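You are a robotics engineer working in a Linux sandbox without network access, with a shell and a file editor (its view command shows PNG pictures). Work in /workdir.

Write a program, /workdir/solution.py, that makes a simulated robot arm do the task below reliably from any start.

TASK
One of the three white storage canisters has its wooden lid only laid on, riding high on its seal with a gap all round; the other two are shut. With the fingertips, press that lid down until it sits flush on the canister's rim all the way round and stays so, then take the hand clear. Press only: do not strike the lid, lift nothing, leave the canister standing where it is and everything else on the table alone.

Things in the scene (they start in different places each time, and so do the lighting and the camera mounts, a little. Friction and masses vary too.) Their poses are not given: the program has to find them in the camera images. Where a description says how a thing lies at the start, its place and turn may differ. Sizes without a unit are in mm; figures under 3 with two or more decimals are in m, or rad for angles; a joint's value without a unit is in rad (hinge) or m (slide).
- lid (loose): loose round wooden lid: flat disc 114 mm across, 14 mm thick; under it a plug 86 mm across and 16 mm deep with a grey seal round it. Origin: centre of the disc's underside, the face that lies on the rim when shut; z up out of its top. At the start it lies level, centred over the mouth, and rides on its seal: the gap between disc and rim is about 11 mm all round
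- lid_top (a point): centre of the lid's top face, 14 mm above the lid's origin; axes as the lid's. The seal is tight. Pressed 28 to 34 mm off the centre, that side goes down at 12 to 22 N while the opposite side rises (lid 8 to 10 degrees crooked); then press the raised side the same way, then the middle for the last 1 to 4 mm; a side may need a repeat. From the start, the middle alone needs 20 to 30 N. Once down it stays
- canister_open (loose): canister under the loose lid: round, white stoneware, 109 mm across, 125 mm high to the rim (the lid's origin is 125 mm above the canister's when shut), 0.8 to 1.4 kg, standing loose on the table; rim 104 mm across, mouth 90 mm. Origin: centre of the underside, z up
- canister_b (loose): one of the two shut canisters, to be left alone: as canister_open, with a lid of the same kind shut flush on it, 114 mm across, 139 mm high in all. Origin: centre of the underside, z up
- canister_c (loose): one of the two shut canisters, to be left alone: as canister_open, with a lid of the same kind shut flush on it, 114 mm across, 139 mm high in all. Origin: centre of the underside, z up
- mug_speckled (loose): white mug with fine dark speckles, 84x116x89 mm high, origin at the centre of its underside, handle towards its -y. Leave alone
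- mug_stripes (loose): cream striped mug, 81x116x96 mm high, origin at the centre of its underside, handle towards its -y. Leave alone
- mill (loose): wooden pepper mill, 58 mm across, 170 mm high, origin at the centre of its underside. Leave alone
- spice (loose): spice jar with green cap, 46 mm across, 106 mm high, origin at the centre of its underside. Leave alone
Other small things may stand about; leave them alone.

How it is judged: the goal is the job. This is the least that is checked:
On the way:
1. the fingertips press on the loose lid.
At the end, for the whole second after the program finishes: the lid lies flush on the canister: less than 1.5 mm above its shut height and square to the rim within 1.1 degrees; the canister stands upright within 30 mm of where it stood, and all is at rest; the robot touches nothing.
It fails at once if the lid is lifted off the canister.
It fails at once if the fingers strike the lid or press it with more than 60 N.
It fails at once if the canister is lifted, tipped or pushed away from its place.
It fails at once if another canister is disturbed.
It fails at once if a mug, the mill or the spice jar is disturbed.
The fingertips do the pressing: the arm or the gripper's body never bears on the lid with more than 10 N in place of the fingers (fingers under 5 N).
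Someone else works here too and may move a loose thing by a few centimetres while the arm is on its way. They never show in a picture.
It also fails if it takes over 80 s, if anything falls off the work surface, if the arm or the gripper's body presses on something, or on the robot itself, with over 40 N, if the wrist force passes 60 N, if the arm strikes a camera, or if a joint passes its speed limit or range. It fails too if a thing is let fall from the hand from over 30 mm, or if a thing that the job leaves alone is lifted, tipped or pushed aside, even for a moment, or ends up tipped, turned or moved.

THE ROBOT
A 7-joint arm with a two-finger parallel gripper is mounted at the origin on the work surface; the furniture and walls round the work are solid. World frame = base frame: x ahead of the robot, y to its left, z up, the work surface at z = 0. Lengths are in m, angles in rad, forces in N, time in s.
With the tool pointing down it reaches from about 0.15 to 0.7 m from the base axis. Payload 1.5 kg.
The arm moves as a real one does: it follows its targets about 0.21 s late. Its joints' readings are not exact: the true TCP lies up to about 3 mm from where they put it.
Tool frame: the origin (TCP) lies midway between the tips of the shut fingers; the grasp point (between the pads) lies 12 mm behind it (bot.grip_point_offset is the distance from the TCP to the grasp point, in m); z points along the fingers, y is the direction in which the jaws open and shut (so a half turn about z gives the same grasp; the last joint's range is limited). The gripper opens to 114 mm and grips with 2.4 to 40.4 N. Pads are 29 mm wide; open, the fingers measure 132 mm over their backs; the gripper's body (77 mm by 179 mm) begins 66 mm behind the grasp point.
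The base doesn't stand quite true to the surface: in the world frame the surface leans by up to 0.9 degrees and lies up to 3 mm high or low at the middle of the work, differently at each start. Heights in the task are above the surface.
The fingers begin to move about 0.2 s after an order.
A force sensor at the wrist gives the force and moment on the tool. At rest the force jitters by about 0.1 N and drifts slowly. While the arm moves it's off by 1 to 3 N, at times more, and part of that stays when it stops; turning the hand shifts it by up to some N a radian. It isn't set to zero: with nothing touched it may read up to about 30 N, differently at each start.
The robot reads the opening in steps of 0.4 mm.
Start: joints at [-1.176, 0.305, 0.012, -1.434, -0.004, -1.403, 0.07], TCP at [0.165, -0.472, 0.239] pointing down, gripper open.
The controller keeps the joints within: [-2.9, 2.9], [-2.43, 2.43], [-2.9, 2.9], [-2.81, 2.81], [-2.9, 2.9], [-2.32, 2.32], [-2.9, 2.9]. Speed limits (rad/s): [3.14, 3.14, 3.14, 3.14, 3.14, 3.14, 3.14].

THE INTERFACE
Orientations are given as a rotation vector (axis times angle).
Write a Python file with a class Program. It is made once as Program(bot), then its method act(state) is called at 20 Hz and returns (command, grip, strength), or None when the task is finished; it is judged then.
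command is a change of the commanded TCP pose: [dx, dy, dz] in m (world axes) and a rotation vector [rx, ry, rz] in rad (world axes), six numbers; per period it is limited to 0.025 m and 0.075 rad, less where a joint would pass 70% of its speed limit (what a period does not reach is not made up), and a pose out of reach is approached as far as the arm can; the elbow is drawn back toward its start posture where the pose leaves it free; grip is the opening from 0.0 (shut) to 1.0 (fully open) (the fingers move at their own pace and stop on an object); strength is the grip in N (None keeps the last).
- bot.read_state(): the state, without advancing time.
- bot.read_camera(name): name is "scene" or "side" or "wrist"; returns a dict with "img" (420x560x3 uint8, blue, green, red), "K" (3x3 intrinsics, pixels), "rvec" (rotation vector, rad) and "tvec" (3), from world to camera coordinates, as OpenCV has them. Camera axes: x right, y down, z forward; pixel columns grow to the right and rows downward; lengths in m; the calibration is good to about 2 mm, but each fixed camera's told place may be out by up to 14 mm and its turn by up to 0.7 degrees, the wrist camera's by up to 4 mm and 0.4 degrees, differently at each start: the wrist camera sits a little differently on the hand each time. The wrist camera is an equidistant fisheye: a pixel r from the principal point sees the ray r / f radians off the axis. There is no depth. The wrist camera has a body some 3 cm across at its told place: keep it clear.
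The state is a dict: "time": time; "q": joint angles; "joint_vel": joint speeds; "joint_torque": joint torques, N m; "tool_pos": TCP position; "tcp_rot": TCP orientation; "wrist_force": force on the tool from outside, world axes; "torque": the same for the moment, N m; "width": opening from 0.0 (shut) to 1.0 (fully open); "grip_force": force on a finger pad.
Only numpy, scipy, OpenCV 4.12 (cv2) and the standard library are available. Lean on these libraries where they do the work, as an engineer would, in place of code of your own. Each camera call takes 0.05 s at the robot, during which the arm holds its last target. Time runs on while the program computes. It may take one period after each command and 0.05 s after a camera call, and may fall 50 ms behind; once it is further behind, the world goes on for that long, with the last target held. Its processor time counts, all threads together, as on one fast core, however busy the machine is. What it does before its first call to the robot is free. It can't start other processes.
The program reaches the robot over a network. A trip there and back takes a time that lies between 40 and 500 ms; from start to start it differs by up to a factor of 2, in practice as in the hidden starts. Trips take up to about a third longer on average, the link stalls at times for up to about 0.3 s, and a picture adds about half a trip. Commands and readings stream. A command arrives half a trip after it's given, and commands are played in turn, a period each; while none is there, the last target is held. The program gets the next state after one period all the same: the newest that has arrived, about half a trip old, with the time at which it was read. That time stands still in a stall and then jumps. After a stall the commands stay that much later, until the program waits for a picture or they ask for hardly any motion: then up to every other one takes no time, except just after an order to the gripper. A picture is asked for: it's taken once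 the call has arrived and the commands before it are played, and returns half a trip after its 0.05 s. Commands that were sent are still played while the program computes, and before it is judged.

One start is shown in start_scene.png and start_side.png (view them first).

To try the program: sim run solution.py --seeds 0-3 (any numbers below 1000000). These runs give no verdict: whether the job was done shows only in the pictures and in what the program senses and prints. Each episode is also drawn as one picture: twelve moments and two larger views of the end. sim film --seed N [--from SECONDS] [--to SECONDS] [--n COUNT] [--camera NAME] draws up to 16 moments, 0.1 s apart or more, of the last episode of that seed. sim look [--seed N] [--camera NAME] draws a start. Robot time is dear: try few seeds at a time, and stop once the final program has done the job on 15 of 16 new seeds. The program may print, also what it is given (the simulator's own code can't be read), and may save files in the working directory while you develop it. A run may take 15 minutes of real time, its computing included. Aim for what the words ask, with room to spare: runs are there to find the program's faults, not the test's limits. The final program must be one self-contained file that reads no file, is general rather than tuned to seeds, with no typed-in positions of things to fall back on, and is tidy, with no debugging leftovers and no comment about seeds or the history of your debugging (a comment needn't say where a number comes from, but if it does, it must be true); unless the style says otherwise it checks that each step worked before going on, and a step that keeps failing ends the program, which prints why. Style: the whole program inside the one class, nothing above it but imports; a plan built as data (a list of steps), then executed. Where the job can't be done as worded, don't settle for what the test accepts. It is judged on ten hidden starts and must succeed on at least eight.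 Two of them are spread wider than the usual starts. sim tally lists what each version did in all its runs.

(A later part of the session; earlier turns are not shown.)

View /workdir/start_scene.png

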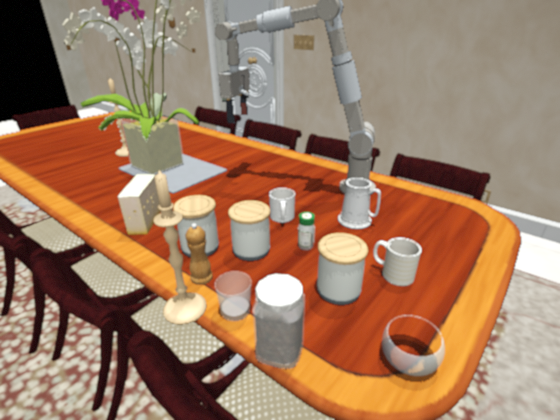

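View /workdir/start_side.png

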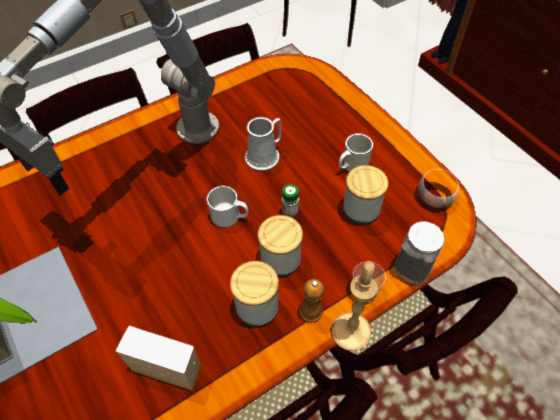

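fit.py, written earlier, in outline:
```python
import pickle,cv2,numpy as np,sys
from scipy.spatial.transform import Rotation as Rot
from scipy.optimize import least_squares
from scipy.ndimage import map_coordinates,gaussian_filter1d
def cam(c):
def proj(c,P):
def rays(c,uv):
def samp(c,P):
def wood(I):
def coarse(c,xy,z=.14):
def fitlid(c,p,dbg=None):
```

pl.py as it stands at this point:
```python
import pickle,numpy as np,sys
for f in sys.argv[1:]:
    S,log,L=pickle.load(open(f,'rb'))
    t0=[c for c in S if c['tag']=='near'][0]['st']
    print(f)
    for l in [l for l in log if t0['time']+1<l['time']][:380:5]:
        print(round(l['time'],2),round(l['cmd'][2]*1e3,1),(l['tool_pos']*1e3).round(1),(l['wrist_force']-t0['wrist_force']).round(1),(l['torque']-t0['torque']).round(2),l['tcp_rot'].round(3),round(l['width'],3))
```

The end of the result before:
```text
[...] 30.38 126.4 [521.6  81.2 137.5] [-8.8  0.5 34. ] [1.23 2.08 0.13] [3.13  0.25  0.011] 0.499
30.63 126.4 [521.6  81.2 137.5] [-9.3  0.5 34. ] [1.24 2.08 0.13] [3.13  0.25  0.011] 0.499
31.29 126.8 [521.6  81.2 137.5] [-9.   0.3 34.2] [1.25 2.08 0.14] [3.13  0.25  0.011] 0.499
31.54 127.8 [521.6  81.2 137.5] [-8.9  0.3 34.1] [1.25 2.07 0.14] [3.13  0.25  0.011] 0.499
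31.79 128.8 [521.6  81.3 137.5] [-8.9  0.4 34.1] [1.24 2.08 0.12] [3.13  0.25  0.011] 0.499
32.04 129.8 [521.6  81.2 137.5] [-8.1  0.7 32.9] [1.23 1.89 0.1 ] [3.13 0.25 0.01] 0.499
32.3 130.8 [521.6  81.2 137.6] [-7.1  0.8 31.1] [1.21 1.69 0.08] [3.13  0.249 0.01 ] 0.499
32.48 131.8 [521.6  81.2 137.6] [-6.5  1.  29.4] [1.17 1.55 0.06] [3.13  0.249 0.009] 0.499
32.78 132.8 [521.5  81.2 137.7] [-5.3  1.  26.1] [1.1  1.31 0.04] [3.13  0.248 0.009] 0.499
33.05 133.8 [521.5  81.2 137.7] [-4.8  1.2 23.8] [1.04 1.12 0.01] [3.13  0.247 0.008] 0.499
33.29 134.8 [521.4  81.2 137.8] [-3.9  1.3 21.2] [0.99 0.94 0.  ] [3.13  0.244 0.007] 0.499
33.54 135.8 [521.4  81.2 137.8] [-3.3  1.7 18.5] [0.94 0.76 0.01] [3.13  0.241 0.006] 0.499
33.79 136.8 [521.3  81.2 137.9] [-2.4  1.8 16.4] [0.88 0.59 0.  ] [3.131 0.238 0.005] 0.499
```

```bash
cd /workdir; cat > tilt.py <<'E'
from fit import *
def fit5(c,p):
    o=cam(c)[1]; x=np.r_[p,0,0]
    for w in(.006,.004):
        Rl=Rot.from_rotvec([*x[3:],0]); p=x[:3]
        near=N@Rl.inv().apply(o-p)>.057
        dz=np.where(near,-.012,-.003)
        s=np.arange(-w,w,.00025)
        P=N[:,None]*(.057+s)[None,:,None]; P[...,2]+=dz[:,None]; P=P@Rl.as_matrix().T+p
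        I=samp(c,P); m=wood(I)
        g=-gaussian_filter1d(m,4,axis=1,order=1,mode='nearest')
        j=g.argmax(1); ok=g.max(1)>.08
        gr=np.linalg.norm(gaussian_filter1d(I,2,axis=1,order=1,mode='nearest'),axis=2)
        W=gr**2*(abs(np.arange(len(s))-j[:,None])<=7); sj=(W*s).sum(1)/W.sum(1)
        E=N*(.057+sj)[:,None];E[:,2]+=dz;E=Rl.apply(E)+p
        d=(E-o)[ok]
        def res(x):
            Ri=Rot.from_rotvec([*x[3:],0]).inv(); oo=Ri.apply(o-x[:3]); dd=Ri.apply(d)
            Q=oo+dd*((dz[ok]-oo[2])/dd[:,2])[:,None]; return (np.linalg.norm(Q[:,:2],axis=1)-.057)*1e3
        r=least_squares(res,x,loss='cauchy',f_scale=.4,x_scale=[.001]*3+[.01]*2);x=r.x
    return (x[:3]*1e3).round(1),np.degrees(x[3:]).round(2)
T=[]
for f in range(3):
    S,log,L=pickle.load(open(f'd/w{f}.pk','rb'))
    xy=[c for c in S if c['tag']=='near'][0]['st']['tool_pos']
    for c in S:
        if c['tag'] in('oblA','near','down','oblB'):
            p,q,e=fitlid(c,coarse(c,xy)); print(c['tag'],(p*1e3).round(1),round(q,2),fit5(c,p)); T.append(c['img'])
cv2.imwrite('m.png',np.vstack([np.hstack(T[i:i+4]) for i in (0,4,8)]))
for f in range(3):
    S,log,L=pickle.load(open(f'd/v{f}.pk','rb'))
    for c in S:
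        if c['tag'][:3]=='obl':
            p,q,e=fitlid(c,coarse(c,L[int(c['tag'][-1])])); print(c['tag'],fit5(c,p))
E
python3 tilt.py; python3 pl.py d/w2.pk | sed -n '15,80p' | cut -c1-90
```

View /workdir/m.png

View /workdir/pics/film_10_1.png

```text
oblA [526.  243.1 150.5] 0.95 (array([526.2, 242.8, 150.5]), array([0.71, 0.37]))
near [525.5 242.2 154.4] 0.79 (array([525.6, 241.9, 154.5]), array([0.8 , 0.07]))
down [525.7 242.3 142.9] 0.73 (array([525.6, 242.1, 143.2]), array([ 0.6 , -0.39]))
oblB [525.7 243.1 139.4] 0.94 (array([526. , 242.8, 139.1]), array([0.95, 0.34]))
oblA [523.6  81.1 144.2] 0.94 (array([523.9,  80.8, 143.9]), array([ 0.9 , -0.02]))
near [521.3  81.1 148.1] 0.76 (array([521. ,  81. , 148.6]), array([ 0.32, -0.98]))
down [521.3  81.2 136.7] 0.7 (array([520.9,  81.2, 137.3]), array([-0.1 , -1.19]))
oblB [523.3  81.2 133.3] 0.96 (array([523.8,  81.1, 132.4]), array([ 0.88, -0.38]))
oblA [ 638.2 -181.8  142.5] 0.92 (array([ 637.7, -181.6,  143.5]), array([-0.01,  0.64]))
near [ 636.5 -180.5  147.6] 0.79 (array([ 636.6, -180.4,  147.5]), array([-0.1 ,  0.17]))
down [ 636.6 -180.8  136.2] 0.78 (array([ 636.7, -180.8,  136.1]), array([0.01, 0.25]))
oblB [ 638.  -181.9  131.2] 0.92 (array([ 637.4, -181.7,  132.6]), array([0.1 , 0.81]))
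obl0 (array([ 571.4, -210.2,  136. ]), array([0.87, 0.3 ]))
obl1 (array([546.9,  17.5, 137.8]), array([1.06, 0.24]))
obl2 (array([526.2, 243.4, 150.3]), array([0.94, 0.29]))
obl0 (array([ 637.7, -181. ,  143.7]), array([0.11, 0.78]))
obl1 (array([571.2, -24.7, 133.8]), array([0.12, 0.8 ]))
obl2 (array([582.5, 157.8, 133.2]), array([0.08, 0.47]))
obl0 (array([ 566.5, -161.8,  130.2]), array([ 1.28, -0.46]))
obl1 (array([523.8,  81.3, 144.1]), array([ 1.03, -0.01]))
obl2 (array([530.3, 249.3, 134.7]), array([1.45, 0.14]))
18.02 148.3 [ 636.6 -180.4  151.4] [-0.3 -0.   0. ] [-0.01  0.    0.01] [ 3.107 -0.433  0.
18.27 147.8 [ 636.6 -180.4  151. ] [-0.3 -0.2  0.1] [-0. -0.  0.] [ 3.107 -0.434  0.004] 0
18.52 147.3 [ 636.5 -180.4  150.2] [-0.4 -0.2  0.3] [-0.  0.  0.] [ 3.107e+00 -4.340e-01  
18.77 146.8 [ 636.5 -180.4  149.6] [-0.2  0.   0.2] [-0.    0.01 -0.01] [ 3.107e+00 -4.340
19.01 146.3 [ 636.5 -180.4  149.2] [-0.3 -0.6  0.2] [-0.   -0.   -0.01] [ 3.107e+00 -4.340
19.26 145.8 [ 636.5 -180.4  148.7] [-0.2 -0.9 -0. ] [ 0.    0.   -0.01] [ 3.107e+00 -4.330
19.52 145.3 [ 636.5 -180.4  148.1] [-0.1 -0.7  0.1] [-0.    0.01 -0.  ] [ 3.107e+00 -4.340
19.77 144.8 [ 636.5 -180.4  147.6] [-0.3 -0.8 -0.3] [-0.    0.01 -0.  ] [ 3.107e+00 -4.340
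20.02 144.3 [ 636.5 -180.4  147.4] [-0.5 -0.5  0.9] [ 0.01  0.06 -0.01] [ 3.107e+00 -4.340
20.27 143.8 [ 636.6 -180.4  147.2] [-0.6 -0.2  1.7] [ 0.04  0.11 -0.  ] [ 3.107 -0.435  0.
20.51 143.3 [ 636.6 -180.4  146.9] [-0.6 -0.2  2.7] [ 0.07  0.16 -0.01] [ 3.106 -0.438  0.
20.77 142.8 [ 636.6 -180.4  146.4] [-1.2 -0.3  4.8] [ 0.1   0.23 -0.07] [ 3.106 -0.437  0.
21.02 142.3 [ 636.6 -180.4  146.3] [-1.8 -0.3  6.1] [ 0.11  0.28 -0.07] [ 3.106 -0.436  0.
21.27 141.8 [ 636.7 -180.5  146.2] [-1.7 -0.1  6.8] [ 0.11  0.32 -0.07] [ 3.106 -0.436  0.
21.52 141.3 [ 636.7 -180.5  146.1] [-2.4  0.2  8.1] [ 0.12  0.36 -0.07] [ 3.105 -0.436  0.
21.77 140.8 [ 636.7 -180.4  145.9] [-2.6  0.2  8.9] [ 0.12  0.41 -0.06] [ 3.105 -0.435  0.
22.01 140.3 [ 636.7 -180.5  145.8] [-2.7  0.4  9.5] [ 0.14  0.45 -0.07] [ 3.105 -0.435  0.
22.27 139.8 [ 636.6 -180.4  145.5] [-2.8  0.3  9.9] [ 0.15  0.5  -0.07] [ 3.105 -0.435  0.
22.52 139.3 [ 636.5 -180.4  145.3] [-3.4  0.4 10.9] [ 0.14  0.54 -0.07] [ 3.105 -0.435  0.
22.76 138.8 [ 636.  -180.2  144.5] [-3.5  0.5  9.4] [ 0.15  0.61 -0.07] [ 3.105e+00 -4.350
23.02 138.3 [ 634.7 -179.9  142.8] [-4.4  1.4  7.8] [ 0.22  0.74 -0.07] [ 3.106 -0.435 -0.
23.27 137.8 [ 634.7 -179.9  142.6] [-4.6  1.5  8.9] [ 0.25  0.8  -0.08] [ 3.106e+00 -4.350
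23.52 137.3 [ 634.7 -179.9  142.5] [-4.7  1.6 10. ] [ 0.29  0.85 -0.08] [ 3.106e+00 -4.350
23.76 136.8 [ 634.8 -179.9  142.2] [-4.9  1.5  9.8] [ 0.27  0.85 -0.1 ] [ 3.106e+00 -4.360
24.02 136.3 [ 634.8 -179.9  142.1] [-5.1  1.8 10.8] [ 0.29  0.89 -0.11] [ 3.106e+00 -4.360
24.27 135.8 [ 635.2 -180.2  140.4] [-3.5  0.8  6.5] [ 0.2   0.61 -0.08] [ 3.106e+00 -4.360
24.52 135.3 [ 636.1 -180.5  137.9] [-1.8  1.   3.4] [ 0.07  0.33 -0.11] [ 3.106e+00 -4.370
24.76 134.8 [ 636.5 -180.7  137.1] [-1.2  0.3  2.1] [ 0.04  0.25 -0.01] [ 3.107e+00 -4.310
25.01 134.3 [ 637.  -180.8  136.8] [ 0.  -0.7  2.2] [0.01 0.07 0.03] [ 3.108 -0.422  0.005
25.26 133.8 [ 636.9 -180.7  136.8] [-0.2 -0.6  3.8] [-0.02  0.05  0.09] [ 3.107 -0.428  0.
25.52 133.3 [ 636.9 -180.7  136.6] [-0.3 -0.3  5.3] [-0.09  0.09  0.06] [ 3.107 -0.432  0.
25.77 132.8 [ 636.9 -180.7  136.6] [-0.4  0.1  6.6] [-0.07  0.15  0.03] [ 3.106 -0.433  0.
26.02 132.3 [ 637.1 -180.9  136.2] [-0.3 -0.3  5.9] [-0.12  0.12 -0.  ] [ 3.105 -0.439  0.
26.26 131.8 [ 637.2 -180.9  136. ] [-0.1  0.   6.5] [-0.11  0.12  0.  ] [ 3.105 -0.44   0.
26.52 131.3 [ 637.2 -180.9  136. ] [-0.4  0.1  8. ] [-0.08  0.21 -0.  ] [ 3.105 -0.44   0.
26.77 130.8 [ 637.2 -180.9  136. ] [-1.   0.1  9.3] [-0.04  0.29 -0.01] [ 3.105 -0.44   0.
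27.01 130.3 [ 637.2 -180.9  136. ] [-1.3  0.4 10.6] [0.   0.35 0.  ] [ 3.105 -0.44   0.008
27.25 129.8 [ 637.2 -180.9  135.9] [-1.6  0.5 11.9] [ 0.05  0.42 -0.01] [ 3.105 -0.44   0.
27.52 129.3 [ 637.2 -180.9  135.9] [-1.8  0.6 13.2] [0.08 0.51 0.01] [ 3.105 -0.44   0.009
27.77 128.8 [ 637.2 -180.9  135.9] [-2.4  0.9 14.5] [0.13 0.58 0.01] [ 3.104 -0.44   0.009
28.02 128.3 [ 637.2 -180.9  135.9] [-2.7  0.9 15.7] [0.18 0.65 0.  ] [ 3.104 -0.44   0.009
28.27 127.8 [ 637.2 -180.9  135.8] [-2.8  1.  16.9] [ 0.25  0.72 -0.  ] [ 3.103 -0.44   0.
28.52 127.3 [ 637.2 -180.9  135.8] [-3.   0.8 18.1] [0.29 0.79 0.01] [ 3.103 -0.44   0.009
28.77 126.8 [ 637.2 -180.9  135.8] [-3.2  1.1 19.3] [ 0.34  0.85 -0.  ] [ 3.103 -0.44   0.
29.0 126.3 [ 637.2 -180.9  135.8] [-3.7  1.3 20.4] [ 0.37  0.91 -0.  ] [ 3.103 -0.44   0.0
29.27 125.8 [ 637.2 -180.9  135.7] [-4.1  1.2 21.7] [ 0.43  0.99 -0.01] [ 3.102 -0.44   0.
29.52 125.3 [ 637.3 -180.9  135.7] [-4.5  1.4 22.8] [ 0.51  1.04 -0.01] [ 3.102 -0.44   0.
29.77 124.8 [ 637.3 -180.9  135.7] [-4.7  1.7 23.9] [0.56 1.09 0.  ] [ 3.102 -0.44   0.011
30.01 124.3 [ 637.3 -180.9  135.7] [-4.5  1.7 24.5] [ 0.59  1.07 -0.  ] [ 3.101 -0.44   0.
30.26 123.8 [ 637.2 -180.9  135.6] [-5.   1.5 25. ] [0.61 1.12 0.  ] [ 3.101 -0.44   0.013
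30.52 123.3 [ 637.3 -180.9  135.6] [-5.   1.8 25.7] [0.64 1.16 0.  ] [ 3.101 -0.44   0.013
30.77 122.8 [ 637.3 -180.9  135.6] [-5.3  2.2 26.4] [ 0.67  1.21 -0.  ] [ 3.101 -0.44   0.
31.02 122.3 [ 637.3 -180.9  135.6] [-5.4  2.4 27.5] [0.69 1.26 0.  ] [ 3.101 -0.44   0.014
31.27 121.8 [ 637.3 -180.9  135.6] [-5.6  2.5 28.3] [0.72 1.31 0.01] [ 3.101 -0.44   0.015
31.52 121.3 [ 637.3 -180.9  135.6] [-5.8  2.7 29. ] [ 0.75  1.36 -0.  ] [ 3.101 -0.44   0.
31.77 120.8 [ 637.3 -180.9  135.6] [-5.9  2.7 29.8] [0.78 1.41 0.  ] [ 3.101 -0.44   0.016
32.02 120.3 [ 637.3 -180.9  135.6] [-6.5  3.2 30.3] [0.81 1.5  0.01] [ 3.101 -0.44   0.016
32.26 119.8 [ 637.3 -180.9  135.6] [-7.   3.2 30.7] [ 0.85  1.58 -0.  ] [ 3.101 -0.441  0.
32.52 119.3 [ 637.3 -180.9  135.5] [-7.6  3.4 31.3] [ 0.88  1.66 -0.01] [ 3.101 -0.441  0.
32.77 118.8 [ 637.3 -181.   135.5] [-8.   3.7 31.8] [ 0.91  1.75 -0.  ] [ 3.102 -0.441  0.
33.02 118.3 [ 637.3 -180.9  135.5] [-8.2  3.6 32.5] [ 0.94  1.84 -0.01] [ 3.102 -0.441  0.
33.27 117.8 [ 637.3 -181.   135.5] [-8.8  3.7 32.6] [ 0.98  1.93 -0.  ] [ 3.101 -0.441  0.
33.52 117.6 [ 637.3 -181.   135.5] [-9.   4.  33.3] [ 1.02  2.02 -0.  ] [ 3.101 -0.441  0.
```

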